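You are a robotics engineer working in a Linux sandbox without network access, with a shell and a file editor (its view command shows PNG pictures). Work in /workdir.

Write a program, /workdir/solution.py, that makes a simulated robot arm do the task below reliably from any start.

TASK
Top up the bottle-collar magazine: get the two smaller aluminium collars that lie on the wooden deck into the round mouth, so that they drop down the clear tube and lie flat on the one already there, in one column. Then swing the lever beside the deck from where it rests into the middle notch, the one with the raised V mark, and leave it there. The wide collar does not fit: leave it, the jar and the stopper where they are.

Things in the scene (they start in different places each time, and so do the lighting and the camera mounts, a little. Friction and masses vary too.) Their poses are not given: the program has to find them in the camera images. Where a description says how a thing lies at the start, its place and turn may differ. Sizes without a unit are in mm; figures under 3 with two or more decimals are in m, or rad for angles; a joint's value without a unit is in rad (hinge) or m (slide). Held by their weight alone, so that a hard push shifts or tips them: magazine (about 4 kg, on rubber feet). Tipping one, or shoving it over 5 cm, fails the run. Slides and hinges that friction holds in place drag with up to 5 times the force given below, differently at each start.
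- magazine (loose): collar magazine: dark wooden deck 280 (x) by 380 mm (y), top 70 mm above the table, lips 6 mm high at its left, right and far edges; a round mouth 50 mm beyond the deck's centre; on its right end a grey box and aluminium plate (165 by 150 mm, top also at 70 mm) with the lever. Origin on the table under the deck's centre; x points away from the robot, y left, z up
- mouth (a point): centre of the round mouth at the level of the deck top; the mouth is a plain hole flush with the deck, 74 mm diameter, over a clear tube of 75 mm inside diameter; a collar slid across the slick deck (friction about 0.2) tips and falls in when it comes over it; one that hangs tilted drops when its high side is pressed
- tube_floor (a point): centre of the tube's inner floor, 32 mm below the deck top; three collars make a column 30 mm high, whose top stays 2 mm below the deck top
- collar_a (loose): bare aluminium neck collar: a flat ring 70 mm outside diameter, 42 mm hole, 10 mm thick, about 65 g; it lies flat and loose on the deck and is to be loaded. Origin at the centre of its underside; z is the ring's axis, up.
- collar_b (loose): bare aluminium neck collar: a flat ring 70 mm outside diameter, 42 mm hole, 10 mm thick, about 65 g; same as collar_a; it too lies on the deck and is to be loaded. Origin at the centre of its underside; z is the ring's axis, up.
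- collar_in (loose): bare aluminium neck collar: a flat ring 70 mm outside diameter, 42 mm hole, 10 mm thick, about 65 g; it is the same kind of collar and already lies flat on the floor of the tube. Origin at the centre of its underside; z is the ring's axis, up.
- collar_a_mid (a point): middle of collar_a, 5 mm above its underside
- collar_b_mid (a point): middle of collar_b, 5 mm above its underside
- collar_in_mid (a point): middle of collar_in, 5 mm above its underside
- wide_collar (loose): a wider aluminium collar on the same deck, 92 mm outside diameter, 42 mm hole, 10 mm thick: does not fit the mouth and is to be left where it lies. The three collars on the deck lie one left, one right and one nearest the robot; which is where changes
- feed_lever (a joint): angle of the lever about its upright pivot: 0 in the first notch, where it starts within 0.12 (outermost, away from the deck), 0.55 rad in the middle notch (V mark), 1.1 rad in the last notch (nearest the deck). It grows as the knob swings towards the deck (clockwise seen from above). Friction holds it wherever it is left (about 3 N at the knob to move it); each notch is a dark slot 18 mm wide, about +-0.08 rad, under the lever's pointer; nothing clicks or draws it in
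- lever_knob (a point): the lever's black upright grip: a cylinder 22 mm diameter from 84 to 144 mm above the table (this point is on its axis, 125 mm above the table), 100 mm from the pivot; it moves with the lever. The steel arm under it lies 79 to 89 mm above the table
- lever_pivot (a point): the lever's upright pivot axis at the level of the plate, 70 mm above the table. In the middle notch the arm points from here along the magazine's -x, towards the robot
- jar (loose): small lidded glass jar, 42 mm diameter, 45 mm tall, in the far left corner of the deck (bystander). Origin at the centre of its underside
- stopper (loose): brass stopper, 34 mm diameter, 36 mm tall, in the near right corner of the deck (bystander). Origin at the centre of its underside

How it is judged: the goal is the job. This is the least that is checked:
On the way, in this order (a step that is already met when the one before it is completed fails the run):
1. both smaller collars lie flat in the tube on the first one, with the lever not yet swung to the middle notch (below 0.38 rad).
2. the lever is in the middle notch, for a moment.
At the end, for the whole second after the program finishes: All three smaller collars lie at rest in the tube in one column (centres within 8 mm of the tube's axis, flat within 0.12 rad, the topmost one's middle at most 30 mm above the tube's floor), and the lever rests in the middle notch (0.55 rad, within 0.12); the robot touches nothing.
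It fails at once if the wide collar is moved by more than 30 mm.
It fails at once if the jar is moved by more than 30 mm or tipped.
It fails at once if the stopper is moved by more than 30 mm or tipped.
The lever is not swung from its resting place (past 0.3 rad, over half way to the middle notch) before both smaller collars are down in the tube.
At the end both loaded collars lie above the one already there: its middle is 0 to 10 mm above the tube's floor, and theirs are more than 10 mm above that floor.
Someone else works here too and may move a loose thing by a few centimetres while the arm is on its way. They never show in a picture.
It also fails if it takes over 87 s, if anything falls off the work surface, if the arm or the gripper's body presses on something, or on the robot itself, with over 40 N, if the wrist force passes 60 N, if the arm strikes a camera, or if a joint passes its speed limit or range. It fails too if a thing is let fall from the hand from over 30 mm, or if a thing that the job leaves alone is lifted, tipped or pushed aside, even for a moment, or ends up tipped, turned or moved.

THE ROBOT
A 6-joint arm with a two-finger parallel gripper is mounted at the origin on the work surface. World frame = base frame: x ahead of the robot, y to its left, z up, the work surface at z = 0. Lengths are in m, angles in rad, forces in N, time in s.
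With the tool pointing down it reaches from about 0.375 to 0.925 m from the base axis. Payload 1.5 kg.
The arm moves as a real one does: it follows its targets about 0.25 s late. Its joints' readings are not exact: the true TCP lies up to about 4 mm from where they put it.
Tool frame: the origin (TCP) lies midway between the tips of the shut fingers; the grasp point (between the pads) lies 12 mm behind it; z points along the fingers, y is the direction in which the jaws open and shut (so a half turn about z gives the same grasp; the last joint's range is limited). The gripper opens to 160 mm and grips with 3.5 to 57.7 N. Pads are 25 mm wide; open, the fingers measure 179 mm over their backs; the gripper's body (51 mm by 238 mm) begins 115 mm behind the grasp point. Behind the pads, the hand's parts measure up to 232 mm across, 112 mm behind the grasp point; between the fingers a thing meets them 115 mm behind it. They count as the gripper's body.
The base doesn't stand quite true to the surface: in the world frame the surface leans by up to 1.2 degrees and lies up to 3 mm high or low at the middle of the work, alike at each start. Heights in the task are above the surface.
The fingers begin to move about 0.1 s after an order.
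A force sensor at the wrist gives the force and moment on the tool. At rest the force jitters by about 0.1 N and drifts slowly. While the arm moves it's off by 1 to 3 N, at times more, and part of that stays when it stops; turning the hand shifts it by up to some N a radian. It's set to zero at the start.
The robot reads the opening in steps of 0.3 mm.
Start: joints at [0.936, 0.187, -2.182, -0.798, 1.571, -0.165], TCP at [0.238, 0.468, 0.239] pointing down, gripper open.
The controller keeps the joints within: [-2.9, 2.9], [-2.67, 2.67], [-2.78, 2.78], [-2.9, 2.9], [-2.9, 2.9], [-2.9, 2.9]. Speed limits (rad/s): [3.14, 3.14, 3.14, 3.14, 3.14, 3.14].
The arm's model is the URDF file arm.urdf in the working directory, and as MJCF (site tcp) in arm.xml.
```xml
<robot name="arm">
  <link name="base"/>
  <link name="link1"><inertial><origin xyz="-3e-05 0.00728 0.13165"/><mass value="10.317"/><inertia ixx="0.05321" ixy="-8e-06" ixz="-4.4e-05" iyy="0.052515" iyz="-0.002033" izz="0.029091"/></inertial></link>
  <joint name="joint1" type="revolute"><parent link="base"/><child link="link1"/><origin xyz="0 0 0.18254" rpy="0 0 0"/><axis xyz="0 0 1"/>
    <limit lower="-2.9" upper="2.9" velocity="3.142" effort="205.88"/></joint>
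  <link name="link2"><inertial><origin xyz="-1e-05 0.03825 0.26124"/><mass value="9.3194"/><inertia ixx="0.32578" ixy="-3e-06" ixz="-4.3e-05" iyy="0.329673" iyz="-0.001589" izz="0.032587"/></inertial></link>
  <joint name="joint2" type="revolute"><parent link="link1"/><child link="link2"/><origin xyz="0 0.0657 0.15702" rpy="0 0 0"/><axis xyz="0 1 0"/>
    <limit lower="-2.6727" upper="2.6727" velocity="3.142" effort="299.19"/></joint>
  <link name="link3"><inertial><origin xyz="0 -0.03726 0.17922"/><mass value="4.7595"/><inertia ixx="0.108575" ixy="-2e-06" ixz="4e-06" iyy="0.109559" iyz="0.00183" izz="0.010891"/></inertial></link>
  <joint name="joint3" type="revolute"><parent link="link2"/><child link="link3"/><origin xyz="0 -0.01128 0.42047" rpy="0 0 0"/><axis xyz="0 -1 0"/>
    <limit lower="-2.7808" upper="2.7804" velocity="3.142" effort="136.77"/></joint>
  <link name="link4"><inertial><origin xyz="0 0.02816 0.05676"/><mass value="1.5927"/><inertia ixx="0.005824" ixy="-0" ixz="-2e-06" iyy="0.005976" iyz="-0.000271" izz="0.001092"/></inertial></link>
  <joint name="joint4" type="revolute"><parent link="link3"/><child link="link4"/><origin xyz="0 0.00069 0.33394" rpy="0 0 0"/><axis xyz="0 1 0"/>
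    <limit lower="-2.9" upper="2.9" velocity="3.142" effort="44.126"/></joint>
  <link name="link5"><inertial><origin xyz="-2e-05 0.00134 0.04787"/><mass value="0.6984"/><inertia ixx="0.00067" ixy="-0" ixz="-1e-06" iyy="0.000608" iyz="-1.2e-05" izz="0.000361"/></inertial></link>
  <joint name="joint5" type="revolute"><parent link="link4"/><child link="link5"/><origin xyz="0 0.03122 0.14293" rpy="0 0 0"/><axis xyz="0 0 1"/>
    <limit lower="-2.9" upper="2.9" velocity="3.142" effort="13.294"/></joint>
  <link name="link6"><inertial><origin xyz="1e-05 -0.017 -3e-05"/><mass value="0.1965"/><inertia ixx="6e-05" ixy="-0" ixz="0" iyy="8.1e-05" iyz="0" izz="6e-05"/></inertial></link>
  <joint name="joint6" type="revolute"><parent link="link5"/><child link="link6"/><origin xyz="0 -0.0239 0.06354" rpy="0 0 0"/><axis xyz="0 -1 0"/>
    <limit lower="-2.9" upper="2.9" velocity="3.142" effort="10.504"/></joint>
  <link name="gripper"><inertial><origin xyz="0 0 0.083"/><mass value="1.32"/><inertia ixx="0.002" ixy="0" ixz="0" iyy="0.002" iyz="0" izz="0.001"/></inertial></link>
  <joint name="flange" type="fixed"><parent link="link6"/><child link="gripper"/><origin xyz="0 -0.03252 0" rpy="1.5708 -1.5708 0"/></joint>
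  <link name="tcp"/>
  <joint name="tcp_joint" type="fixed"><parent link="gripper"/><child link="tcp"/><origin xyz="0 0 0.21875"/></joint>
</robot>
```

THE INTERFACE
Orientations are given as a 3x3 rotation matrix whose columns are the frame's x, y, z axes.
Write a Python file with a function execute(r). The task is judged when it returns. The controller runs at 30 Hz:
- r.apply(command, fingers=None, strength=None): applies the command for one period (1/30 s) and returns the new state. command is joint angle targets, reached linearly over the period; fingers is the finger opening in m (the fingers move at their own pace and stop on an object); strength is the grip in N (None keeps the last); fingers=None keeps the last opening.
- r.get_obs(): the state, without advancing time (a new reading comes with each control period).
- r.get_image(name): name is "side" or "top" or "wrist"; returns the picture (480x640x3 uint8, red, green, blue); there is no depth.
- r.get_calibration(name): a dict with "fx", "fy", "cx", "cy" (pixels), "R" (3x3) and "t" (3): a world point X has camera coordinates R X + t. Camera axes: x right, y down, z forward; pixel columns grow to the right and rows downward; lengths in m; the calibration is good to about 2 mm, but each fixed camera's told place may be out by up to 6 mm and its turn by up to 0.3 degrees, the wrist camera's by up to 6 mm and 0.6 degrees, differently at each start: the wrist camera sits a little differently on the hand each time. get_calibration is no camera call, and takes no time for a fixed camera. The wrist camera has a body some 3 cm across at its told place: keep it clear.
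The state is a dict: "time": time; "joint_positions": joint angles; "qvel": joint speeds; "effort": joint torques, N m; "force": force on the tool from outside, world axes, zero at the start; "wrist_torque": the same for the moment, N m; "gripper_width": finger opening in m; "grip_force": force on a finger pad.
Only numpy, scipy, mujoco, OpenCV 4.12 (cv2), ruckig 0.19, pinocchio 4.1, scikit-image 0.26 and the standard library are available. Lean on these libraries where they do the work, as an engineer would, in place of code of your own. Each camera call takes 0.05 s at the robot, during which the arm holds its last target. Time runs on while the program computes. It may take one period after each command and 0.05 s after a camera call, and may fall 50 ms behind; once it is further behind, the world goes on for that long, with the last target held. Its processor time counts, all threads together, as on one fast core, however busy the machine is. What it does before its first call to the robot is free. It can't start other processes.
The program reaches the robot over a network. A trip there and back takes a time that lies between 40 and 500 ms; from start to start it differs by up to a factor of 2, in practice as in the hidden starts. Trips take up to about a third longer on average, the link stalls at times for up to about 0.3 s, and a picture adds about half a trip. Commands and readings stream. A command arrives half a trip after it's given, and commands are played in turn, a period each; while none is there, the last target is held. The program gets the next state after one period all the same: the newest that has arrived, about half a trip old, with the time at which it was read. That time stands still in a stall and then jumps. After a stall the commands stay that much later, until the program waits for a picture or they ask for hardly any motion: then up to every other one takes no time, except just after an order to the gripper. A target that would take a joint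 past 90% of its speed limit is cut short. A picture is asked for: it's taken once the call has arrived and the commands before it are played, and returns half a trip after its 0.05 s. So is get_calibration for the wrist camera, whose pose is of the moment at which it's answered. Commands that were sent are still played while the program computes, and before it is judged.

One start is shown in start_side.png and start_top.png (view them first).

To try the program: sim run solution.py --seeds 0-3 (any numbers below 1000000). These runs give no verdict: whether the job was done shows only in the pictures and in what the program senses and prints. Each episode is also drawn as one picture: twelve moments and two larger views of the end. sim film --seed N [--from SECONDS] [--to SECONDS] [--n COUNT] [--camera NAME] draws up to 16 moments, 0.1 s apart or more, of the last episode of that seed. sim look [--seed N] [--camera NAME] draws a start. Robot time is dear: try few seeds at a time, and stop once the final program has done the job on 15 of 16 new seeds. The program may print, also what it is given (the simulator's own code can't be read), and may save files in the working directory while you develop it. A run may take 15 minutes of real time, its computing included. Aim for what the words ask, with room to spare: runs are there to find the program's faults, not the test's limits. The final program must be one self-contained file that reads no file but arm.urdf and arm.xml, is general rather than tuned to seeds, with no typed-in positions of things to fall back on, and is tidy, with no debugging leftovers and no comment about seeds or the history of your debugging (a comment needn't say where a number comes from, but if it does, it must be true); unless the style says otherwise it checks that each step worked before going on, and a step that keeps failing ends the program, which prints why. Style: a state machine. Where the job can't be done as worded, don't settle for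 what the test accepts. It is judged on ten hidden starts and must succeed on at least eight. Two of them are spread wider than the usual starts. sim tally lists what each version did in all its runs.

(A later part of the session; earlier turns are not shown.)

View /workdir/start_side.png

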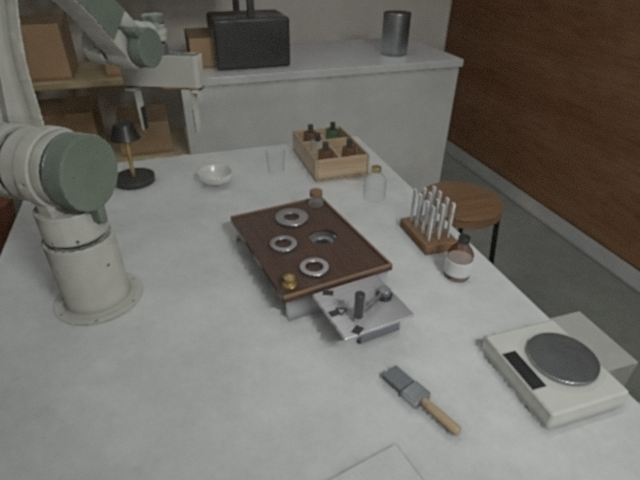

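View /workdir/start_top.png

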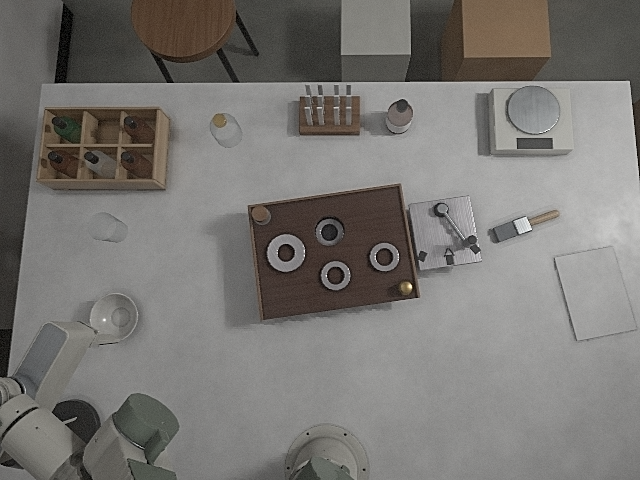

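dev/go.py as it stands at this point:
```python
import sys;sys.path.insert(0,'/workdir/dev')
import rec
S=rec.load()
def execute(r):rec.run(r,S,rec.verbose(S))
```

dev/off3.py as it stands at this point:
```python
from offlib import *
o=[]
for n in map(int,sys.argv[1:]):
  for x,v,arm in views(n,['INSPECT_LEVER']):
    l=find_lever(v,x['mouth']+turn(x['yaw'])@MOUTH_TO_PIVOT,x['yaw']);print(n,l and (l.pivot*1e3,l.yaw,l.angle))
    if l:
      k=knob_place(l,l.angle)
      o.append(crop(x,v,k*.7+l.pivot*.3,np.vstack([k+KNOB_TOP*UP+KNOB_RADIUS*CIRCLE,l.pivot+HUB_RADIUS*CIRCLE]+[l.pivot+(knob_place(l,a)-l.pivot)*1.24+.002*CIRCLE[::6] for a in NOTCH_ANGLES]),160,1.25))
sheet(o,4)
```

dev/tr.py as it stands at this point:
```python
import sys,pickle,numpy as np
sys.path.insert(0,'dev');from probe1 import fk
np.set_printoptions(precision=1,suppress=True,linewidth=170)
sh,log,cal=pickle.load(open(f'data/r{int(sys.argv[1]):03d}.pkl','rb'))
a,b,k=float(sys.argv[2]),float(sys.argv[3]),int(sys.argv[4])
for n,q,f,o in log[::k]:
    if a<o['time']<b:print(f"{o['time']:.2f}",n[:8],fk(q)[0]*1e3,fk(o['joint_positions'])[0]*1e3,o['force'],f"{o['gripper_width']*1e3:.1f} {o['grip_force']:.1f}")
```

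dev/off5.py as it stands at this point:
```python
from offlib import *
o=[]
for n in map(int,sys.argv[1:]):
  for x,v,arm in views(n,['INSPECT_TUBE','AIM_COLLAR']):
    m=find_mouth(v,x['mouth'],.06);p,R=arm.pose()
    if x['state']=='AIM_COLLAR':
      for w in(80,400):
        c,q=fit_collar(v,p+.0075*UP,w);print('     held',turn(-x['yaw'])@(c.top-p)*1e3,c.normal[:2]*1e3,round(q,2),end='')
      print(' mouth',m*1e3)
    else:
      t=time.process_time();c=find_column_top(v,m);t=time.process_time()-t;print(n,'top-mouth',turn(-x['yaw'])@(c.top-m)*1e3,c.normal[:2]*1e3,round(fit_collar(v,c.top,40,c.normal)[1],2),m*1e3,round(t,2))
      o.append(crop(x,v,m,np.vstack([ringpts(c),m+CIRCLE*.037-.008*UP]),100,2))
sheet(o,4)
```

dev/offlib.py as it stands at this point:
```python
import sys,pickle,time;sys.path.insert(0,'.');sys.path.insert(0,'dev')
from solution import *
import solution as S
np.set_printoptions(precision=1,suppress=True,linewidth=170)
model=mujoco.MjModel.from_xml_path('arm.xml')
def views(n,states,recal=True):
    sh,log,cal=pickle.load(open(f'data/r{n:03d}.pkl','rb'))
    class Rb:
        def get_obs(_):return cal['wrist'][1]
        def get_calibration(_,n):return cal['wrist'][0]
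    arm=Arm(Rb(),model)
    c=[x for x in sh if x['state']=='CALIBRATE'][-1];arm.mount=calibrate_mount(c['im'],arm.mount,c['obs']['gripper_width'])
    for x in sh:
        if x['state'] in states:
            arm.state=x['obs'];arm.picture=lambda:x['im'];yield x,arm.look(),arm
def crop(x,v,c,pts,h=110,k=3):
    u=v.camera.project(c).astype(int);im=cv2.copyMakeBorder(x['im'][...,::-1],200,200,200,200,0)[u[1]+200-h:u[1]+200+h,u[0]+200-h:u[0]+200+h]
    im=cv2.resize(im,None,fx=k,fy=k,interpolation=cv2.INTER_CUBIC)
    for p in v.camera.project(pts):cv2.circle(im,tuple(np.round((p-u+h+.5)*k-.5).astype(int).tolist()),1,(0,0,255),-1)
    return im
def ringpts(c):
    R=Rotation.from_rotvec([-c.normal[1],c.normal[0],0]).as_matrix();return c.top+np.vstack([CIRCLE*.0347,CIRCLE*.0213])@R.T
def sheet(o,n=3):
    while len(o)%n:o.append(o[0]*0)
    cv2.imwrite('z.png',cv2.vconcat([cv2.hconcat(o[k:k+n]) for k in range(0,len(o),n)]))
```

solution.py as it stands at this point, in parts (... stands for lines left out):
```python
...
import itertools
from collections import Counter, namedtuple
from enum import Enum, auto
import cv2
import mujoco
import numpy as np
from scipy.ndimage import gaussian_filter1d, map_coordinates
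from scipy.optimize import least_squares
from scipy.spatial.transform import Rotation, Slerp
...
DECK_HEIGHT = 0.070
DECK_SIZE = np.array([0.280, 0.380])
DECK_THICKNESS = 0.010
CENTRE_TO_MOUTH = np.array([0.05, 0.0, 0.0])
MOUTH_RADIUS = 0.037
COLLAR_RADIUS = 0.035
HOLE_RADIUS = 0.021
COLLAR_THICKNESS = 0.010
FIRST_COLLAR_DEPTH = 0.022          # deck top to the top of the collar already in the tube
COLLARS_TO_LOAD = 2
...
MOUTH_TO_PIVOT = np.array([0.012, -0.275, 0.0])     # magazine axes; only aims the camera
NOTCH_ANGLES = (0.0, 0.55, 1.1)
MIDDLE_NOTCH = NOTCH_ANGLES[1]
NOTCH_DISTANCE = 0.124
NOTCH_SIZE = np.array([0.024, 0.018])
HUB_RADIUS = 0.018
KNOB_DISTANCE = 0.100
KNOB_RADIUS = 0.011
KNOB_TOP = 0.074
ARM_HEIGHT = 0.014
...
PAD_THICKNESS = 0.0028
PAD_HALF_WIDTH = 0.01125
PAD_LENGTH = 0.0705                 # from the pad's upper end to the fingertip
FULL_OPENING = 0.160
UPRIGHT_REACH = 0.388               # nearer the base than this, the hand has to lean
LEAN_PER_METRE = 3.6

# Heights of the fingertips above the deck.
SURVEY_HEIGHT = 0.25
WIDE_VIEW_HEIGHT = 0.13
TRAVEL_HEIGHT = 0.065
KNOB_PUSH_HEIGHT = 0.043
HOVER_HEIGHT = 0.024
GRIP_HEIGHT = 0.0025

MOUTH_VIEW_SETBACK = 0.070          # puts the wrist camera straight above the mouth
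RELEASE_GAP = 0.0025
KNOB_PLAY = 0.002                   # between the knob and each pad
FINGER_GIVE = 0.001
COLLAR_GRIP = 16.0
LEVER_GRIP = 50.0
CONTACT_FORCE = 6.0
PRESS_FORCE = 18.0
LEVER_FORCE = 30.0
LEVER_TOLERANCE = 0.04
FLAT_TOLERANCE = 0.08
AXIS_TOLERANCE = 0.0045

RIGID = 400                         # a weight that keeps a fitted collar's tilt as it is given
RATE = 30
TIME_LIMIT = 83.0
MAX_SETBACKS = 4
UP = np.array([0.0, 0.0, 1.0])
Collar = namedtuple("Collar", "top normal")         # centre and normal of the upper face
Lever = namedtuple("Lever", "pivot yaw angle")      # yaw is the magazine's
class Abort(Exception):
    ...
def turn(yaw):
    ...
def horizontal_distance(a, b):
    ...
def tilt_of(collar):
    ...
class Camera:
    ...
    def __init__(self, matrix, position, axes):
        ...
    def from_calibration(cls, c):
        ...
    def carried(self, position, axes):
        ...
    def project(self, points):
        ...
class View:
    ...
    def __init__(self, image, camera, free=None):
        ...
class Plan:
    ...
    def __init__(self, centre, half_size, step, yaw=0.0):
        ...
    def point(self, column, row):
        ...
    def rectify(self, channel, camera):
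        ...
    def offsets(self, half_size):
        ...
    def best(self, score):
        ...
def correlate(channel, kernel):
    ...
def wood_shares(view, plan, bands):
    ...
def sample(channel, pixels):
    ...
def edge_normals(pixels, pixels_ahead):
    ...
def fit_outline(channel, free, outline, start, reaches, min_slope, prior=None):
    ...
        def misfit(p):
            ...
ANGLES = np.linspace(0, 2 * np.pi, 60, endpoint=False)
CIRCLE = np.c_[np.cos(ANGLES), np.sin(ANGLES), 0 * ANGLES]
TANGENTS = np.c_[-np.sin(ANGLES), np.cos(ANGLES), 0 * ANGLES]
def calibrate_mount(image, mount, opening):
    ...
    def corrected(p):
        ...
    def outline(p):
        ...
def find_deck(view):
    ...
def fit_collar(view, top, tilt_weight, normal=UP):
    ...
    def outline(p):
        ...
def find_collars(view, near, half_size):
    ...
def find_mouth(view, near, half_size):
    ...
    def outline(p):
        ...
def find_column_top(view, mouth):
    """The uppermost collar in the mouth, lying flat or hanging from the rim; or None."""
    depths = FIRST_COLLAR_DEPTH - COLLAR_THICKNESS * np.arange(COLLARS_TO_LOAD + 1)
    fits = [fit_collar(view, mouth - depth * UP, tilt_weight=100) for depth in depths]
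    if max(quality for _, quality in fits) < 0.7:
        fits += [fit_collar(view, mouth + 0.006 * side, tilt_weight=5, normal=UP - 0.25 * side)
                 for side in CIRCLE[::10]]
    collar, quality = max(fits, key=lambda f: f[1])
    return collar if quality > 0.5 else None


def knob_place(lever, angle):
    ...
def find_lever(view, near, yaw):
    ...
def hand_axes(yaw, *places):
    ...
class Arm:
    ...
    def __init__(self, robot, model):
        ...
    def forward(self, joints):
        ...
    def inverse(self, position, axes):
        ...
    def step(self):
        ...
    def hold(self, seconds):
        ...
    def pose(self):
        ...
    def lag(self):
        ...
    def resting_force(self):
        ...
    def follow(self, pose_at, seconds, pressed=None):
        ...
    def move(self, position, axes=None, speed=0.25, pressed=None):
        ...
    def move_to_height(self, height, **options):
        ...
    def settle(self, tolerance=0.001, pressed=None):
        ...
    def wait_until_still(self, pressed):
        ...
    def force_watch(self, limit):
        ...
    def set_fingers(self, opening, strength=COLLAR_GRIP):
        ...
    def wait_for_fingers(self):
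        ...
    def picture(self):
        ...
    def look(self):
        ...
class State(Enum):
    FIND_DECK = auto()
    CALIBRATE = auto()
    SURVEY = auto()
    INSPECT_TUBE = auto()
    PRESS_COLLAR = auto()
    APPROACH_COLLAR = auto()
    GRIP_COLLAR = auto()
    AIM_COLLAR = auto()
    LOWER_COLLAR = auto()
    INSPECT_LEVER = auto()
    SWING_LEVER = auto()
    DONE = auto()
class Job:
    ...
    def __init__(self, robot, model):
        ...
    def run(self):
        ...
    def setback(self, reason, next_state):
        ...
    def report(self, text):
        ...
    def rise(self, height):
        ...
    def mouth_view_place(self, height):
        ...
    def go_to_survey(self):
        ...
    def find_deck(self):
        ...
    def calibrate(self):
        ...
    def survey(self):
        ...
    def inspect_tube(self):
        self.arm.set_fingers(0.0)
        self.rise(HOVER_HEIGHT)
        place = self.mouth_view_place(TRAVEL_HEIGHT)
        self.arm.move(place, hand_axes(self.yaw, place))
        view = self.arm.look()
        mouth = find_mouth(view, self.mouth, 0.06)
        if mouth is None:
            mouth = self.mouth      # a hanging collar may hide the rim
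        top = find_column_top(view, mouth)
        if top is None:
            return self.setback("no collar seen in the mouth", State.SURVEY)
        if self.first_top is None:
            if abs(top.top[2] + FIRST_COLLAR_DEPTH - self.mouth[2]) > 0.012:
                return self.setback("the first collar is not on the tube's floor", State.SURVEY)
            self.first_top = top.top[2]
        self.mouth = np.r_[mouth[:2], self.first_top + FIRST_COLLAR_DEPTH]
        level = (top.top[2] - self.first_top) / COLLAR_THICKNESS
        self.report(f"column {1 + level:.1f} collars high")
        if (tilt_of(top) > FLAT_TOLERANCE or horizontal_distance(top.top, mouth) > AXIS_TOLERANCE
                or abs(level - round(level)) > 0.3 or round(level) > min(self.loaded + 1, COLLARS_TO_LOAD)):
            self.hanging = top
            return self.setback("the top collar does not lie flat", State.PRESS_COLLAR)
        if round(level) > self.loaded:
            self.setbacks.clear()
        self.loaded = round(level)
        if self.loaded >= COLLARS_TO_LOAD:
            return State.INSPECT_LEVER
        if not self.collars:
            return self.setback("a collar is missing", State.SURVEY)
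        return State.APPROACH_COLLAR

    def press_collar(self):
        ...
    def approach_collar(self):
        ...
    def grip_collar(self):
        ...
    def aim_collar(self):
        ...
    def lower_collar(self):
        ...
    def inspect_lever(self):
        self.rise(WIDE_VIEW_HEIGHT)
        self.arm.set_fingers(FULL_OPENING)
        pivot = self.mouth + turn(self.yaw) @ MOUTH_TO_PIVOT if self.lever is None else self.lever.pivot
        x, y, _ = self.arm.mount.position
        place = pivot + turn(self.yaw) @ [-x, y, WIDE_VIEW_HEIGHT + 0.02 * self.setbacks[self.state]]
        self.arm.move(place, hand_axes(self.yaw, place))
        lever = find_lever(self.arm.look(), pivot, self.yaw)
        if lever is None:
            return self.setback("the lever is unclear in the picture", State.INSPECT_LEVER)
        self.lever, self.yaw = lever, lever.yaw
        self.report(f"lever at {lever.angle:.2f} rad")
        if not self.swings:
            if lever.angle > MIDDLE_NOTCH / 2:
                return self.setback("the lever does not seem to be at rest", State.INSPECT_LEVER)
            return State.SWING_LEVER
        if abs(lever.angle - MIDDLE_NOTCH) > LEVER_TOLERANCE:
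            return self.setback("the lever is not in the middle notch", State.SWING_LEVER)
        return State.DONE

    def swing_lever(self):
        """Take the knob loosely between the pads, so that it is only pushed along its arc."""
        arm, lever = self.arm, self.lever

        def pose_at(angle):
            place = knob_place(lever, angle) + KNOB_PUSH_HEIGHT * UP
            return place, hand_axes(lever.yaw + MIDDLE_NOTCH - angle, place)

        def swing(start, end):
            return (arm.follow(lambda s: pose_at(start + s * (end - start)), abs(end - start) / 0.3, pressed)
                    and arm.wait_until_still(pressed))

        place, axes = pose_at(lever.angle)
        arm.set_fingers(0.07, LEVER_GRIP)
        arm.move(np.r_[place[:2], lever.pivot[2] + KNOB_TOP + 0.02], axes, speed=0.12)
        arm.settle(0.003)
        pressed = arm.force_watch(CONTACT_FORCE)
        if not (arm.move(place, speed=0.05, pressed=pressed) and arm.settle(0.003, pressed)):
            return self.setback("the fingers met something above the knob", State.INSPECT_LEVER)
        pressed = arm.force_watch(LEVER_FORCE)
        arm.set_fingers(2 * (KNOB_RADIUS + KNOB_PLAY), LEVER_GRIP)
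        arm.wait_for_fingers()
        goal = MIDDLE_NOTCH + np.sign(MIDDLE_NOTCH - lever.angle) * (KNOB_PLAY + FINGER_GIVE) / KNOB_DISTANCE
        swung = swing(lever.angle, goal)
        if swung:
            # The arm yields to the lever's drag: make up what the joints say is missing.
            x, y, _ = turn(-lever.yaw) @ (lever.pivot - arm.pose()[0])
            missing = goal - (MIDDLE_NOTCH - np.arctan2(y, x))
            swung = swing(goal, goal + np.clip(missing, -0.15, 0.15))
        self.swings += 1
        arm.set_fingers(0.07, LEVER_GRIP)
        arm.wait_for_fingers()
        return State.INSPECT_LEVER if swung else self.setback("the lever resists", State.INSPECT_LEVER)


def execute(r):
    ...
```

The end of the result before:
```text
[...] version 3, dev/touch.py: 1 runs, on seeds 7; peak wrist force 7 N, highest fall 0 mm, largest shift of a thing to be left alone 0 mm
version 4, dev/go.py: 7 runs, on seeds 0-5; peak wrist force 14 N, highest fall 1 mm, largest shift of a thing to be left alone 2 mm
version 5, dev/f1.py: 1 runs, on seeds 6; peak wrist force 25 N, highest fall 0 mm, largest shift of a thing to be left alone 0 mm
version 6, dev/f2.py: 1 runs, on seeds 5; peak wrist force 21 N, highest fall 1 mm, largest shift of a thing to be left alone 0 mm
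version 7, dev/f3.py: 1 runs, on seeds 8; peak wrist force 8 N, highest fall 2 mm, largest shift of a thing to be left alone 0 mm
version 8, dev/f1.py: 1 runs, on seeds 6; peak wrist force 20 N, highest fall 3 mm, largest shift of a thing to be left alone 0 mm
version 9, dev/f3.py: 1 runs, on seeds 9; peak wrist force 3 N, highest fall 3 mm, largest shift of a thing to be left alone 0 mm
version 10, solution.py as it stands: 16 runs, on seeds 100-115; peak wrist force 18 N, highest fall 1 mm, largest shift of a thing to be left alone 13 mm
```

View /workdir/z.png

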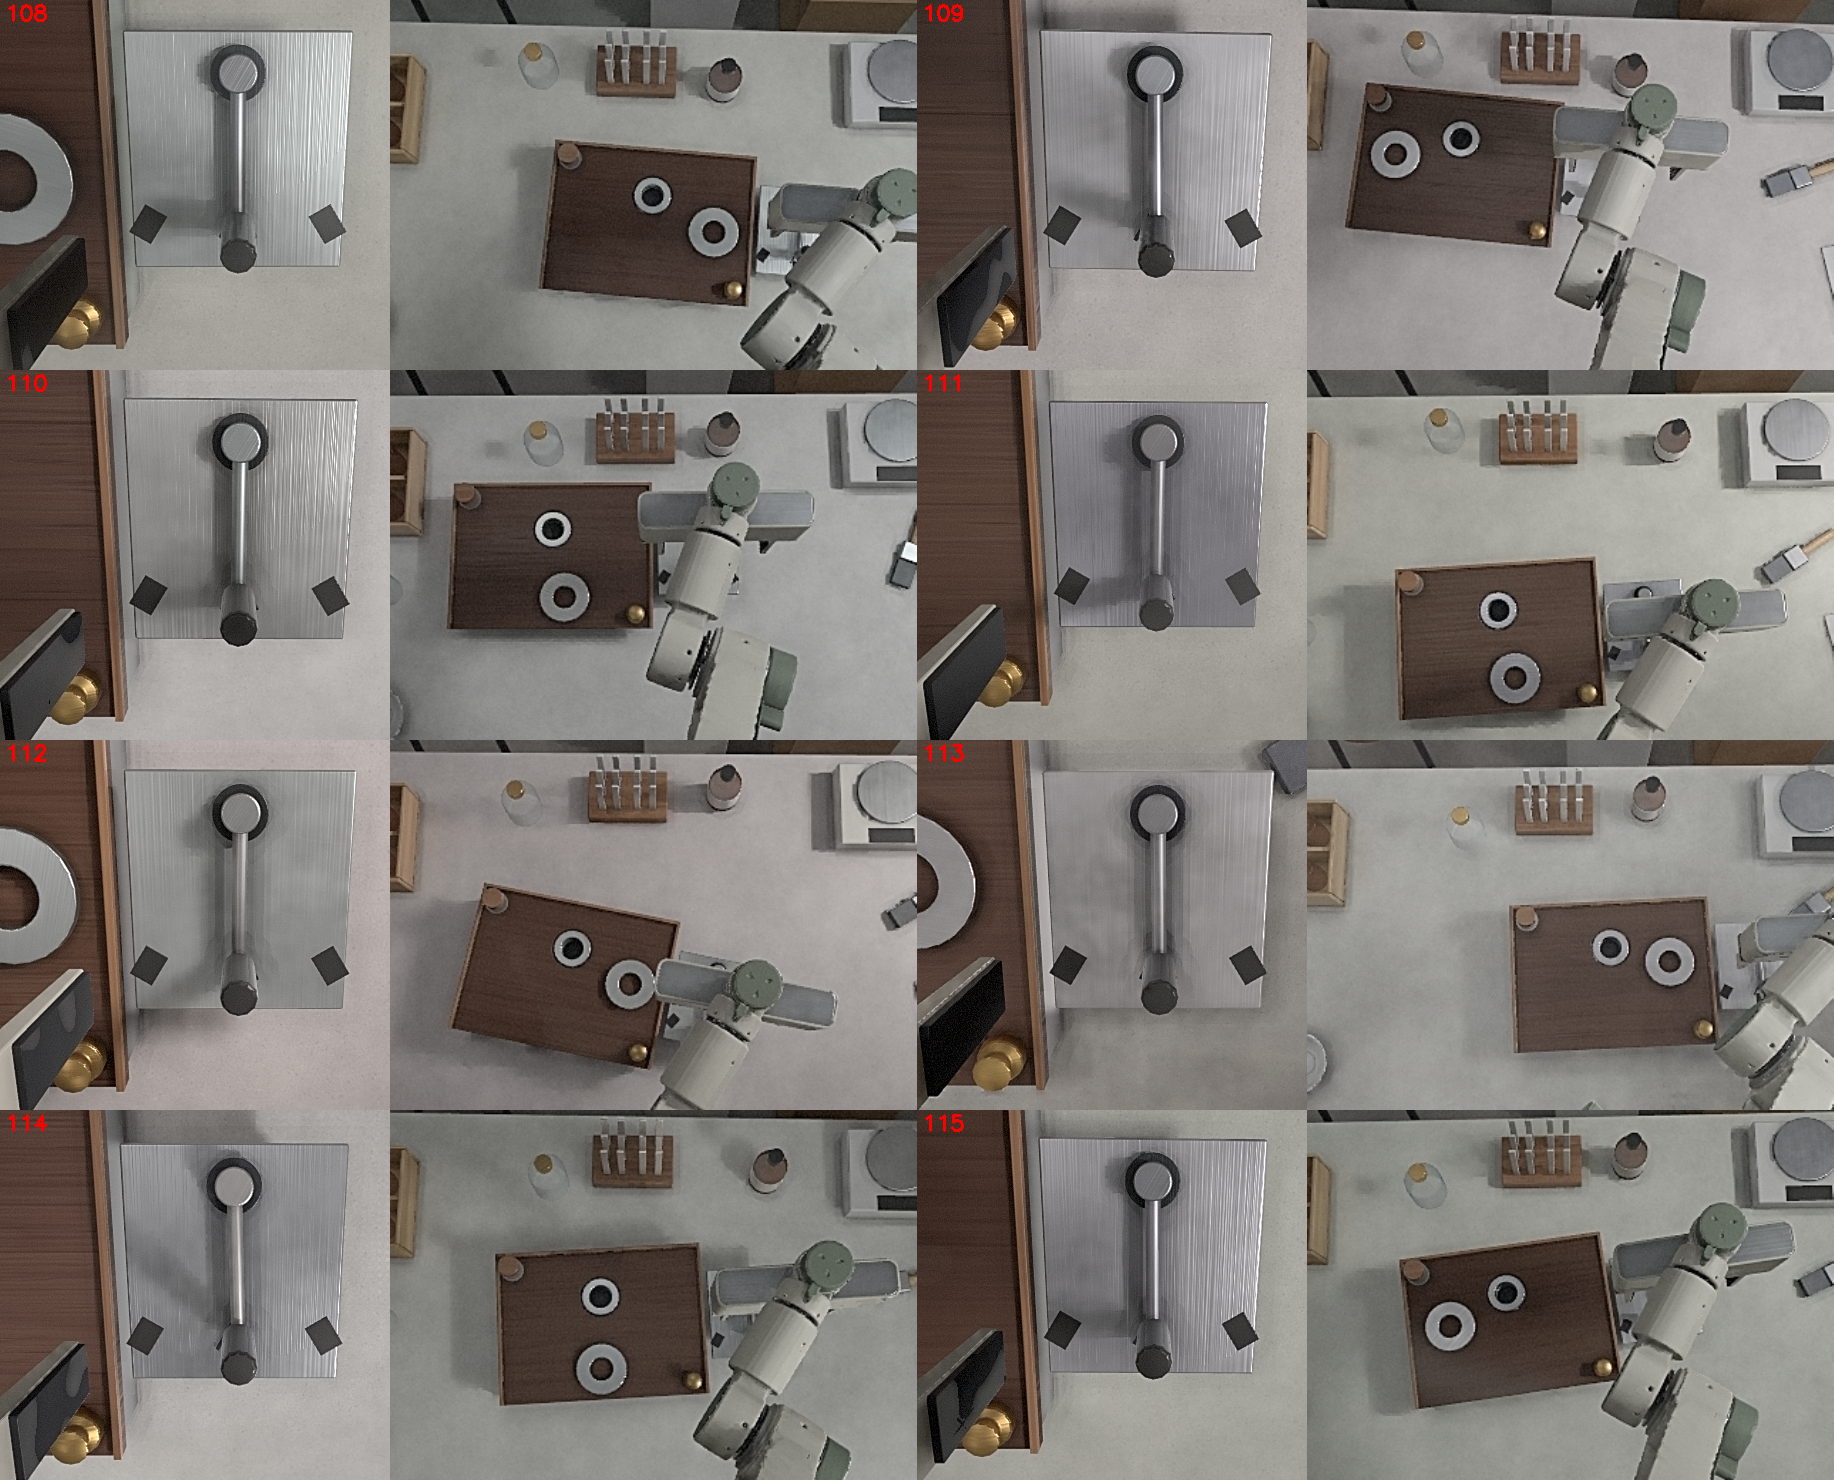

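```bash
cd /workdir; sim run dev/go.py --seeds 111;  sim run dev/go.py --seeds 113; sim tally | tail -2; python dev/off3.py 14 15; python dev/tr.py 14 33 39 5; python dev/off5.py 15
```

View /workdir/z.png

```text
seed 111: ran (49.43 s, 0.59 s of it while the program computed)
  peaks (forces smoothed over 0.04 s; joint_speed as a share of its limit): {'wrist_N': 15.45, 'joint_speed': 0.41}
  printed:
      5.3 s INSPECT_TUBE: column 1.0 collars high
     10.1 s GRIP_COLLAR: top [490.1 170.6  80.6] width 17.3 grip 13.7
     11.7 s AIM_COLLAR: held [ 0.   0.  -8.3] n [-0.   0.3] mouth [519.5  67.5  70.2] d [ 0.  -0.4]
     17.3 s INSPECT_TUBE: column 1.9 collars high
     22.0 s GRIP_COLLAR: top [479.2 -48.3  79.3] width 18.7 grip 18.4
     23.4 s AIM_COLLAR: held [-0.4  0.  -8.6] n [-0.3  0.2] mouth [519.6  68.2  70.2] d [0.1 0.4]
     28.3 s INSPECT_TUBE: column 3.0 collars high
     31.0 s INSPECT_LEVER: lever at 0.08 rad
     40.0 s INSPECT_LEVER: lever at 0.44 rad
     40.0 s INSPECT_LEVER: the lever is not in the middle notch
     47.9 s INSPECT_LEVER: lever at 0.55 rad
     47.9 s DONE: SUCCESS
    mount [  77.8  -12.7 -200.2] [ 1.4 -1.5 -0.6] [ 0.4 -3.8  6.1]
    saved 14
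seed 111 drawn, picture: /workdir/pics/film_32_111.png
1 run
seed 113: ran (47.97 s, 0.51 s of it while the program computed)
  peaks (forces smoothed over 0.04 s; joint_speed as a share of its limit): {'wrist_N': 12.55, 'joint_speed': 0.36}
  printed:
      5.9 s INSPECT_TUBE: column 1.0 collars high
     10.6 s GRIP_COLLAR: top [494.5 -27.   79.7] width 17.3 grip 13.6
     12.0 s AIM_COLLAR: held [ 0.1  0.3 -7.8] n [-0.5 -0. ] mouth [ 576.8 -109.8   70.5] d [ 0.4 -0.4]
     17.7 s INSPECT_TUBE: column 2.2 collars high
     17.7 s INSPECT_TUBE: the top collar does not lie flat
     23.5 s INSPECT_TUBE: column 2.1 collars high
     28.1 s GRIP_COLLAR: top [ 454.2 -159.9   78.5] width 17.0 grip 13.8
     29.5 s AIM_COLLAR: held [ 0.1  0.3 -8. ] n [-0.4  0. ] mouth [ 576.9 -109.2   70.5] d [0.5 0.3]
     34.3 s INSPECT_TUBE: column 2.9 collars high
     37.0 s INSPECT_LEVER: lever at 0.01 rad
     46.5 s INSPECT_LEVER: lever at 0.54 rad
     46.5 s DONE: SUCCESS
    mount [  77.8  -12.7 -200.2] [-5.7 -0.3 -0.9] [ 8.7 -2.1 -3. ]
    saved 15
seed 113 drawn, picture: /workdir/pics/film_33_113.png
1 run
version 9, dev/f3.py: 1 runs, on seeds 9; peak wrist force 3 N, highest fall 3 mm, largest shift of a thing to be left alone 0 mm
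version 10, solution.py as it stands: 16 runs, on seeds 100-115; peak wrist force 18 N, highest fall 1 mm, largest shift of a thing to be left alone 13 mm
14 (array([ 547.9, -205.8,   70.2]), np.float64(0.055000000000000604), np.float64(0.0800000000000003))
14 (array([ 543.4, -195.7,   70.2]), np.float64(0.04000000000000048), np.float64(0.4350000000000006))
14 (array([ 543.7, -195.9,   70.2]), np.float64(0.04000000000000034), np.float64(0.5500000000000007))
15 (array([ 601.3, -385.3,   70.5]), np.float64(0.03500000000000056), np.float64(0.010000000000000231))
15 (array([ 599.8, -383.9,   70.5]), np.float64(0.03500000000000042), np.float64(0.5350000000000007))
33.01 SWING_LE [ 461.3 -255.9  116.9] [ 461.4 -256.   138.7] [ 0.1 -0.3 -0.1] 70.0 0.0
33.17 SWING_LE [ 461.3 -255.9  113.2] [ 461.3 -255.9  127.2] [ 0.2 -0.3 -0. ] 70.0 0.0
33.34 SWING_LE [ 461.3 -255.9  113.2] [ 461.2 -255.9  118.4] [-0.1 -0.4 -0.4] 70.0 0.0
33.51 SWING_LE [ 461.3 -255.9  113.2] [ 461.4 -256.   114.7] [-0.1 -0.4 -0.1] 70.0 0.0
33.67 SWING_LE [ 461.3 -255.9  113.2] [ 461.6 -256.1  114. ] [ 0.1 -0.4 -0. ] 70.0 0.0
33.84 SWING_LE [ 461.3 -255.9  113.2] [ 461.5 -256.   113.6] [ 0.  -0.3  0.1] 64.3 0.0
34.01 SWING_LE [ 461.3 -255.9  113.2] [ 461.4 -256.   113.4] [ 0.1 -0.2 -0. ] 33.3 0.0
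34.17 SWING_LE [ 461.2 -255.7  113.2] [ 461.4 -255.9  113.2] [ 0.1 -0.5 -0.1] 26.2 0.0
34.34 SWING_LE [ 460.  -253.5  113.2] [ 461.4 -255.9  113.2] [ 0.  -0.4 -0.1] 25.8 0.0
34.51 SWING_LE [ 457.8 -249.3  113.2] [ 460.9 -255.5  112.9] [ 0.1 -0.7 -0.1] 25.8 0.0
34.67 SWING_LE [ 455.2 -243.5  113.2] [ 459.2 -253.5  112.5] [-0.  -0.3 -0.1] 25.8 0.0
34.84 SWING_LE [ 452.7 -236.6  113.2] [ 457.6 -252.1  113.6] [ 4.3 -8.7 -7.2] 26.2 4.8
35.01 SWING_LE [ 450.7 -229.3  113.2] [ 454.4 -247.5  113.6] [  3.1 -10.2  -7.8] 26.2 5.1
35.17 SWING_LE [ 449.2 -222.1  113.2] [ 451.6 -241.5  113.6] [  2.2 -11.   -7.9] 26.2 5.3
35.34 SWING_LE [ 448.4 -215.8  113.2] [ 448.9 -235.2  113.6] [  0.6 -12.1  -6.5] 26.2 5.6
35.51 SWING_LE [ 448.  -211.1  113.2] [ 446.7 -229.   113.5] [ -1.7 -12.6  -5.5] 26.2 5.8
35.67 SWING_LE [ 447.9 -208.5  113.2] [ 445.1 -223.6  113.5] [ -4.1 -13.   -4.3] 26.2 6.0
35.84 SWING_LE [ 447.9 -208.3  113.2] [ 444.  -219.4  113.5] [ -5.7 -12.9  -2.6] 26.2 6.1
36.01 SWING_LE [ 447.9 -208.3  113.2] [ 443.5 -217.1  113.4] [ -6.7 -13.1  -1.8] 26.2 6.2
36.17 SWING_LE [ 447.9 -208.3  113.2] [ 443.4 -216.4  113.4] [ -6.9 -13.   -1.7] 26.2 6.2
36.46 SWING_LE [ 447.9 -207.4  113.2] [ 443.4 -216.1  113.4] [ -7.  -13.3  -1.4] 26.2 6.2
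36.62 SWING_LE [ 448.  -201.9  113.2] [ 443.4 -216.   113.4] [ -7.  -13.4  -1.4] 26.2 6.2
36.79 SWING_LE [ 448.  -200.9  113.2] [ 443.1 -214.3  113.4] [ -7.8 -13.2  -0.9] 26.2 6.4
36.96 SWING_LE [ 448.  -200.9  113.2] [ 443.9 -210.1  113.5] [ -5.2 -11.8  -2.2] 26.2 5.9
37.12 SWING_LE [ 448.  -200.9  113.2] [ 444.1 -208.7  113.5] [ -6.1 -12.3  -1.6] 26.2 5.9
37.40 SWING_LE [ 448.  -200.9  113.2] [ 444.  -208.3  113.5] [ -6.2 -12.1  -1.5] 26.2 5.9
37.57 SWING_LE [ 448.  -200.9  113.2] [ 444.  -208.2  113.5] [ -6.1 -12.2  -1.7] 26.2 5.9
37.73 SWING_LE [ 448.  -200.9  113.2] [ 447.9 -201.4  113.3] [-0.6 -0.4 -0. ] 51.3 0.0
37.90 SWING_LE [ 448.  -200.9  113.2] [ 448.1 -201.   113.3] [-0.1 -0.7 -0.1] 69.4 0.0
38.07 INSPECT_ [ 448.  -200.9  118.9] [ 448.1 -200.9  113.3] [-0.2 -0.6 -0.1] 70.0 0.0
38.23 INSPECT_ [ 448.  -200.9  133.3] [ 447.9 -200.8  113.9] [-0.1 -0.6 -0.1] 70.0 0.0
38.40 INSPECT_ [ 448.  -200.9  152.6] [ 447.  -200.2  119.8] [-0.1 -0.4 -0.4] 70.0 0.0
38.57 INSPECT_ [ 448.  -200.9  172.6] [ 447.8 -200.7  134.1] [-0.7 -0.4 -0.2] 70.0 0.0
38.73 INSPECT_ [ 448.  -200.9  189.5] [ 447.9 -200.8  152.2] [-0.3 -0.5 -0. ] 70.0 0.0
38.90 INSPECT_ [ 448.  -200.9  199.2] [ 448.  -200.8  171.3] [-0.4 -0.5 -0.1] 70.0 0.0
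15 top-mouth [ -0.    1.1 -17.4] [-0.6 -1.2] 0.97 [ 576.4 -109.3   65.9] 0.06
     held [ 0.3 -0.2  8.6] [-16.4  -1.7] 0.91     held [ 0.1 -0.3  7.8] [-0.3 -0.1] 0.85 mouth [ 576.8 -109.8   70.5]
15 top-mouth [  0.3  -0.9 -10. ] [   0.9 -116.6] 0.94 [ 576.5 -109.6   70.5] 0.06
15 top-mouth [  0.3  -0.6 -11.3] [-0.1 -2.2] 0.89 [ 576.4 -109.5   70.5] 0.06
     held [ 0.2 -0.3  8.3] [-5.9 -4.1] 0.91     held [ 0.1 -0.3  8. ] [-0.2 -0.2] 0.83 mouth [ 576.9 -109.2   70.5]
15 top-mouth [ 0.3 -0.1 -3.4] [ 1.2 -0.2] 1.0 [ 576.7 -109.5   70.5] 0.06
```

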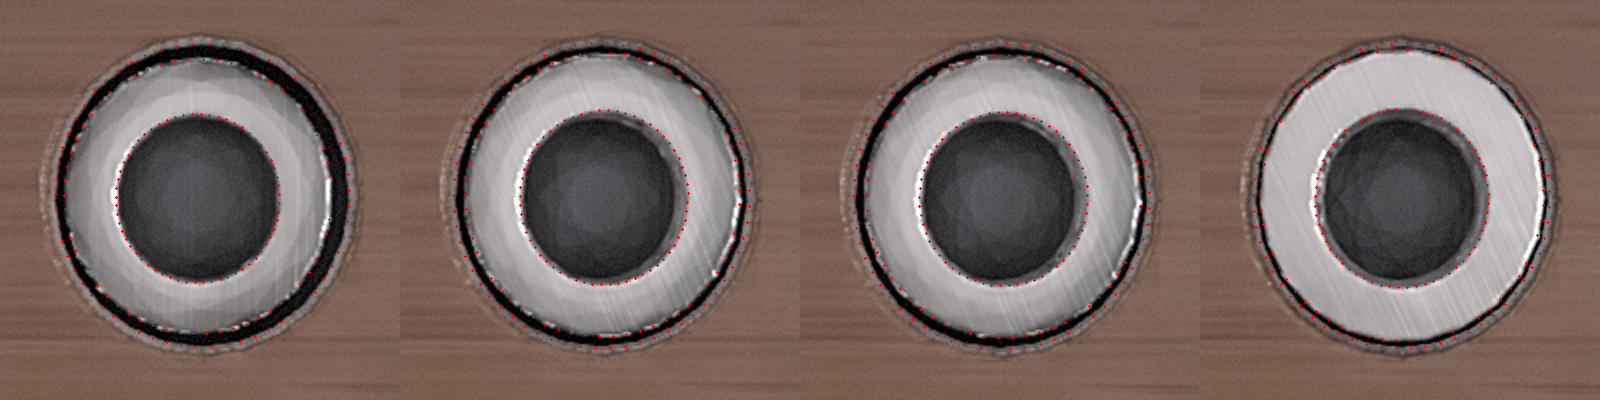

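```bash
cd /workdir; python - <<'E'
s=open('solution.py').read()
def rep(a,b):
    global s
    assert s.count(a)==1,a
    s=s.replace(a,b)
rep("mouth - depth * UP, tilt_weight=100)","mouth - depth * UP, RIGID)")
rep("FLAT_TOLERANCE = 0.08","HANGING_TILT = 0.14                 # smaller tilts show in the column's height")
rep("> FLAT_TOLERANCE","> HANGING_TILT")
rep("KNOB_PUSH_HEIGHT = 0.043","KNOB_PUSH_HEIGHT = 0.056")
rep("FINGER_GIVE = 0.001\n","FINGER_GIVE = 0.001\nSINK_PER_RADIAN = 0.028\n")
rep("LEVER_FORCE = 30.0","LEVER_FORCE = 38.0")
rep("puts the wrist camera straight above the mouth","puts the wrist camera about above the mouth")
rep('''        """Take the knob loosely between the pads, so that it is only pushed along its arc."""
''','''        """Take the knob loosely between the pads and push it along its arc.

        A stiff lever can drag the magazine over the table, so the hand sinks as it pushes: the
        pad's friction then presses the magazine onto its feet.
        """
''')
rep('''            place = knob_place(lever, angle) + KNOB_PUSH_HEIGHT * UP
''','''            height = KNOB_PUSH_HEIGHT - SINK_PER_RADIAN * abs(angle - lever.angle)
            place = knob_place(lever, angle) + height * UP
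''')
rep('''        self.lever, self.yaw = lever, lever.yaw
        self.report(f"lever at {lever.angle:.2f} rad")
''','''        shift = 0.0 if self.lever is None else horizontal_distance(lever.pivot, self.lever.pivot)
        self.lever, self.yaw = lever, lever.yaw
        self.report(f"lever at {lever.angle:.2f} rad")
        if shift > 0.004:
            self.report(f"the magazine has shifted by {1000 * shift:.0f} mm")
''')
open('solution.py','w').write(s)
E
cat > dev/off9.py <<'E'
from offlib import *
for n in map(int,sys.argv[1:]):
  z0=None
  for x,v,arm in views(n,['INSPECT_TUBE']):
        m=find_mouth(v,x['mouth'],.06);m=x['mouth'] if m is None else m;c=find_column_top(v,m);z0=z0 or c.top[2]
        print(f'{1+(c.top[2]-z0)*100:.2f} t{tilt_of(c):.2f} o{horizontal_distance(c.top,m)*1e3:.1f} q{fit_collar(v,c.top,RIGID,c.normal)[1]:.2f}',end=' | ')
  print(n)
E
python dev/off9.py 1 2 3 4 5 6 7 8 10 11 12 13 14 15; sim run dev/go.py --seeds 111; python dev/off3.py 16; python dev/tr.py 16 33.9 38.5 4
```

```text
1.00 t0.00 o0.9 q0.91 | 2.08 t0.00 o0.5 q0.88 | 3.09 t0.00 o0.5 q0.97 | 1
1.00 t0.00 o0.4 q0.88 | 1.95 t0.00 o1.1 q0.87 | 3.08 t0.00 o1.3 q0.99 | 2
1.00 t0.00 o1.2 q0.97 | 1.92 t0.00 o1.5 q0.91 | 3.01 t0.00 o0.7 q0.97 | 3
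1.00 t0.00 o0.7 q0.97 | 2.03 t0.00 o1.3 q0.88 | 2.95 t0.00 o0.9 q0.96 | 4
1.00 t0.00 o0.7 q0.88 | 2.02 t0.00 o0.3 q0.91 | 2.98 t0.00 o0.4 q1.00 | 5
1.00 t0.00 o0.8 q0.95 | 1.99 t0.00 o0.2 q0.88 | 2.90 t0.00 o0.4 q1.00 | 6
1.00 t0.00 o0.5 q0.87 | 1.02 t0.00 o0.5 q0.89 | 2.04 t0.00 o0.8 q0.88 | 3.02 t0.00 o0.4 q1.00 | 7
1.00 t0.00 o0.6 q0.93 | 2.05 t0.00 o0.4 q0.92 | 2.92 t0.00 o0.8 q1.00 | 8
1.00 t0.00 o0.8 q0.94 | 2.04 t0.00 o0.2 q0.92 | 2.92 t0.00 o0.3 q0.99 | 10
1.00 t0.00 o0.9 q0.89 | 1.83 t0.00 o2.5 q0.81 | 3.02 t0.00 o1.4 q0.91 | 11
1.00 t0.00 o1.2 q0.88 | 1.90 t0.00 o1.2 q0.93 | 3.55 t0.00 o2.2 q0.87 | 3.02 t0.00 o2.0 q0.98 | 12
1.00 t0.00 o1.0 q0.95 | 3.28 t0.48 o3.2 q0.93 | 1.91 t0.00 o1.5 q0.88 | 3.63 t0.00 o5.4 q0.75 | 3.51 t0.00 o2.6 q0.70 | 3.77 t0.25 o1.3 q0.89 | 13
1.00 t0.00 o1.0 q0.87 | 1.94 t0.00 o0.5 q0.86 | 2.95 t0.00 o0.6 q1.00 | 14
1.00 t0.00 o1.1 q0.97 | 2.11 t0.00 o0.7 q0.88 | 2.07 t0.00 o0.7 q0.86 | 2.86 t0.00 o0.3 q1.00 | 15
seed 111: ran (41.56 s, 0.67 s of it while the program computed)
  peaks (forces smoothed over 0.04 s; joint_speed as a share of its limit): {'wrist_N': 16.19, 'joint_speed': 0.41}
  printed:
      5.3 s INSPECT_TUBE: column 1.0 collars high
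     10.1 s GRIP_COLLAR: top [490.1 170.6  80.6] width 17.3 grip 13.7
     11.7 s AIM_COLLAR: held [ 0.1 -0.1 -8.5] n [-0.1  0.3] mouth [519.5  67.5  70.2] d [ 0.  -0.4]
     17.4 s INSPECT_TUBE: column 2.0 collars high
     22.1 s GRIP_COLLAR: top [479.2 -48.4  79.2] width 18.7 grip 18.5
     23.5 s AIM_COLLAR: held [-0.8  0.5 -7.6] n [-0.1  0.1] mouth [519.6  68.2  70.2] d [0.1 0.4]
     28.5 s INSPECT_TUBE: column 3.0 collars high
     31.2 s INSPECT_LEVER: lever at 0.08 rad
     40.0 s INSPECT_LEVER: lever at 0.56 rad
     40.0 s DONE: SUCCESS
    mount [  77.8  -12.7 -200.2] [ 1.4 -1.5 -0.6] [ 0.4 -3.8  6.1]
    saved 16
seed 111 drawn, picture: /workdir/pics/film_34_111.png
1 run
16 (array([ 548. , -205.6,   70.2]), np.float64(0.055000000000000604), np.float64(0.0800000000000003))
16 (array([ 546.8, -204.4,   70.2]), np.float64(0.055000000000000465), np.float64(0.5500000000000007))
33.97 SWING_LE [ 461.4 -255.8  126.2] [ 461.5 -255.8  126.3] [ 0.1 -0.4 -0. ] 29.6 0.0
34.10 SWING_LE [ 461.3 -255.6  126.1] [ 461.5 -255.8  126.2] [ 0.1 -0.4 -0. ] 26.2 0.0
34.23 SWING_LE [ 460.4 -254.   125.6] [ 461.5 -255.8  126.2] [ 0.  -0.3 -0.1] 26.2 0.0
34.37 SWING_LE [ 458.9 -251.   124.6] [ 461.3 -255.7  126.2] [ 0.2 -0.5  0.1] 25.8 0.0
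34.50 SWING_LE [ 456.9 -247.   123.4] [ 460.5 -255.   125.7] [ 0.1 -0.8 -0.2] 25.8 0.0
34.63 SWING_LE [ 454.8 -242.   121.9] [ 459.4 -253.2  125.1] [ 2.3 -3.2 -1.9] 26.2 1.9
34.77 SWING_LE [ 452.8 -236.4  120.2] [ 458.5 -252.1  125.1] [ 5.6 -8.8 -5.3] 26.2 4.8
34.90 SWING_LE [ 451.1 -230.6  118.5] [ 457.3 -249.6  125. ] [ 4.5 -9.4 -0.4] 26.2 5.1
35.03 SWING_LE [ 449.8 -224.7  116.8] [ 456.  -246.5  124.8] [  2.6 -10.6   4.4] 26.2 5.3
35.17 SWING_LE [ 448.9 -219.3  115.3] [ 454.7 -242.9  124.6] [  0.8 -11.6   8.8] 26.2 5.6
35.30 SWING_LE [ 448.4 -214.6  114. ] [ 453.5 -238.5  124. ] [ -0.3 -12.8  10.9] 26.2 5.8
35.43 SWING_LE [ 448.1 -210.9  112.9] [ 452.4 -232.7  122.4] [ -0.3 -11.5  11.6] 26.2 5.7
35.57 SWING_LE [ 448.  -208.7  112.3] [ 451.6 -227.5  120.8] [ -0.3 -11.3  11.1] 26.2 5.6
35.70 SWING_LE [ 448.  -208.1  112.2] [ 451.  -222.8  119.2] [  0.  -11.2  10. ] 26.2 5.3
35.83 SWING_LE [ 448.  -208.1  112.2] [ 450.6 -219.7  118.2] [ -0.4 -11.    9.8] 26.2 5.2
35.97 SWING_LE [ 448.  -208.1  112.2] [ 450.4 -218.2  117.7] [ -0.9 -11.   10.5] 26.2 5.2
36.10 SWING_LE [ 448.  -208.1  112.2] [ 450.4 -217.6  117.5] [ -0.8 -11.    9.9] 26.2 5.1
36.34 SWING_LE [ 448.  -207.8  112.1] [ 450.4 -217.4  117.5] [ -0.8 -11.1  10.3] 26.2 5.2
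36.48 SWING_LE [ 448.  -202.6  110.6] [ 450.4 -217.4  117.5] [ -0.9 -11.1  10.4] 26.2 5.2
36.61 SWING_LE [ 448.2 -198.6  109.5] [ 450.4 -217.   117.5] [ -1.3 -11.6  10.3] 26.2 5.3
36.74 SWING_LE [ 448.2 -198.6  109.5] [ 450.3 -213.8  116.5] [ -1.2 -11.3  10.1] 26.2 5.3
36.88 SWING_LE [ 448.2 -198.6  109.5] [ 450.2 -210.   115.1] [ -1.4 -10.4   9.9] 26.2 5.2
37.01 SWING_LE [ 448.2 -198.6  109.5] [ 450.2 -208.5  114.6] [ -1.9 -10.6  10.4] 26.2 5.2
37.25 SWING_LE [ 448.2 -198.6  109.5] [ 450.2 -207.8  114.5] [ -2.2 -10.8  10.2] 26.2 5.2
37.38 SWING_LE [ 448.2 -198.6  109.5] [ 450.2 -207.8  114.5] [ -2.  -10.9  10.3] 26.2 5.2
37.52 SWING_LE [ 448.2 -198.6  109.5] [ 450.2 -207.7  114.5] [ -2.  -10.9  10.2] 26.2 5.2
37.65 SWING_LE [ 448.2 -198.6  109.5] [ 449.2 -199.7  110.7] [-0.3  0.4 -0.9] 44.9 0.0
37.78 SWING_LE [ 448.2 -198.6  109.5] [ 448.3 -198.7  109.7] [-0.1 -0.4  0.1] 67.0 0.0
37.92 INSPECT_ [ 448.2 -198.6  110.5] [ 448.3 -198.6  109.6] [-0.2 -0.5 -0.2] 69.7 0.0
38.05 INSPECT_ [ 448.2 -198.6  117.4] [ 448.2 -198.5  109.5] [-0.3 -0.8  0. ] 70.0 0.0
38.18 INSPECT_ [ 448.2 -198.6  129.4] [ 447.3 -198.   109.2] [-0.2 -0.7 -0.6] 70.0 0.0
38.32 INSPECT_ [ 448.2 -198.6  144.6] [ 446.9 -197.7  113.5] [-0.3 -0.5 -0.9] 70.0 0.0
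38.45 INSPECT_ [ 448.2 -198.6  161. ] [ 447.7 -198.2  123.7] [-0.5 -0.3 -0.5] 70.0 0.0
```

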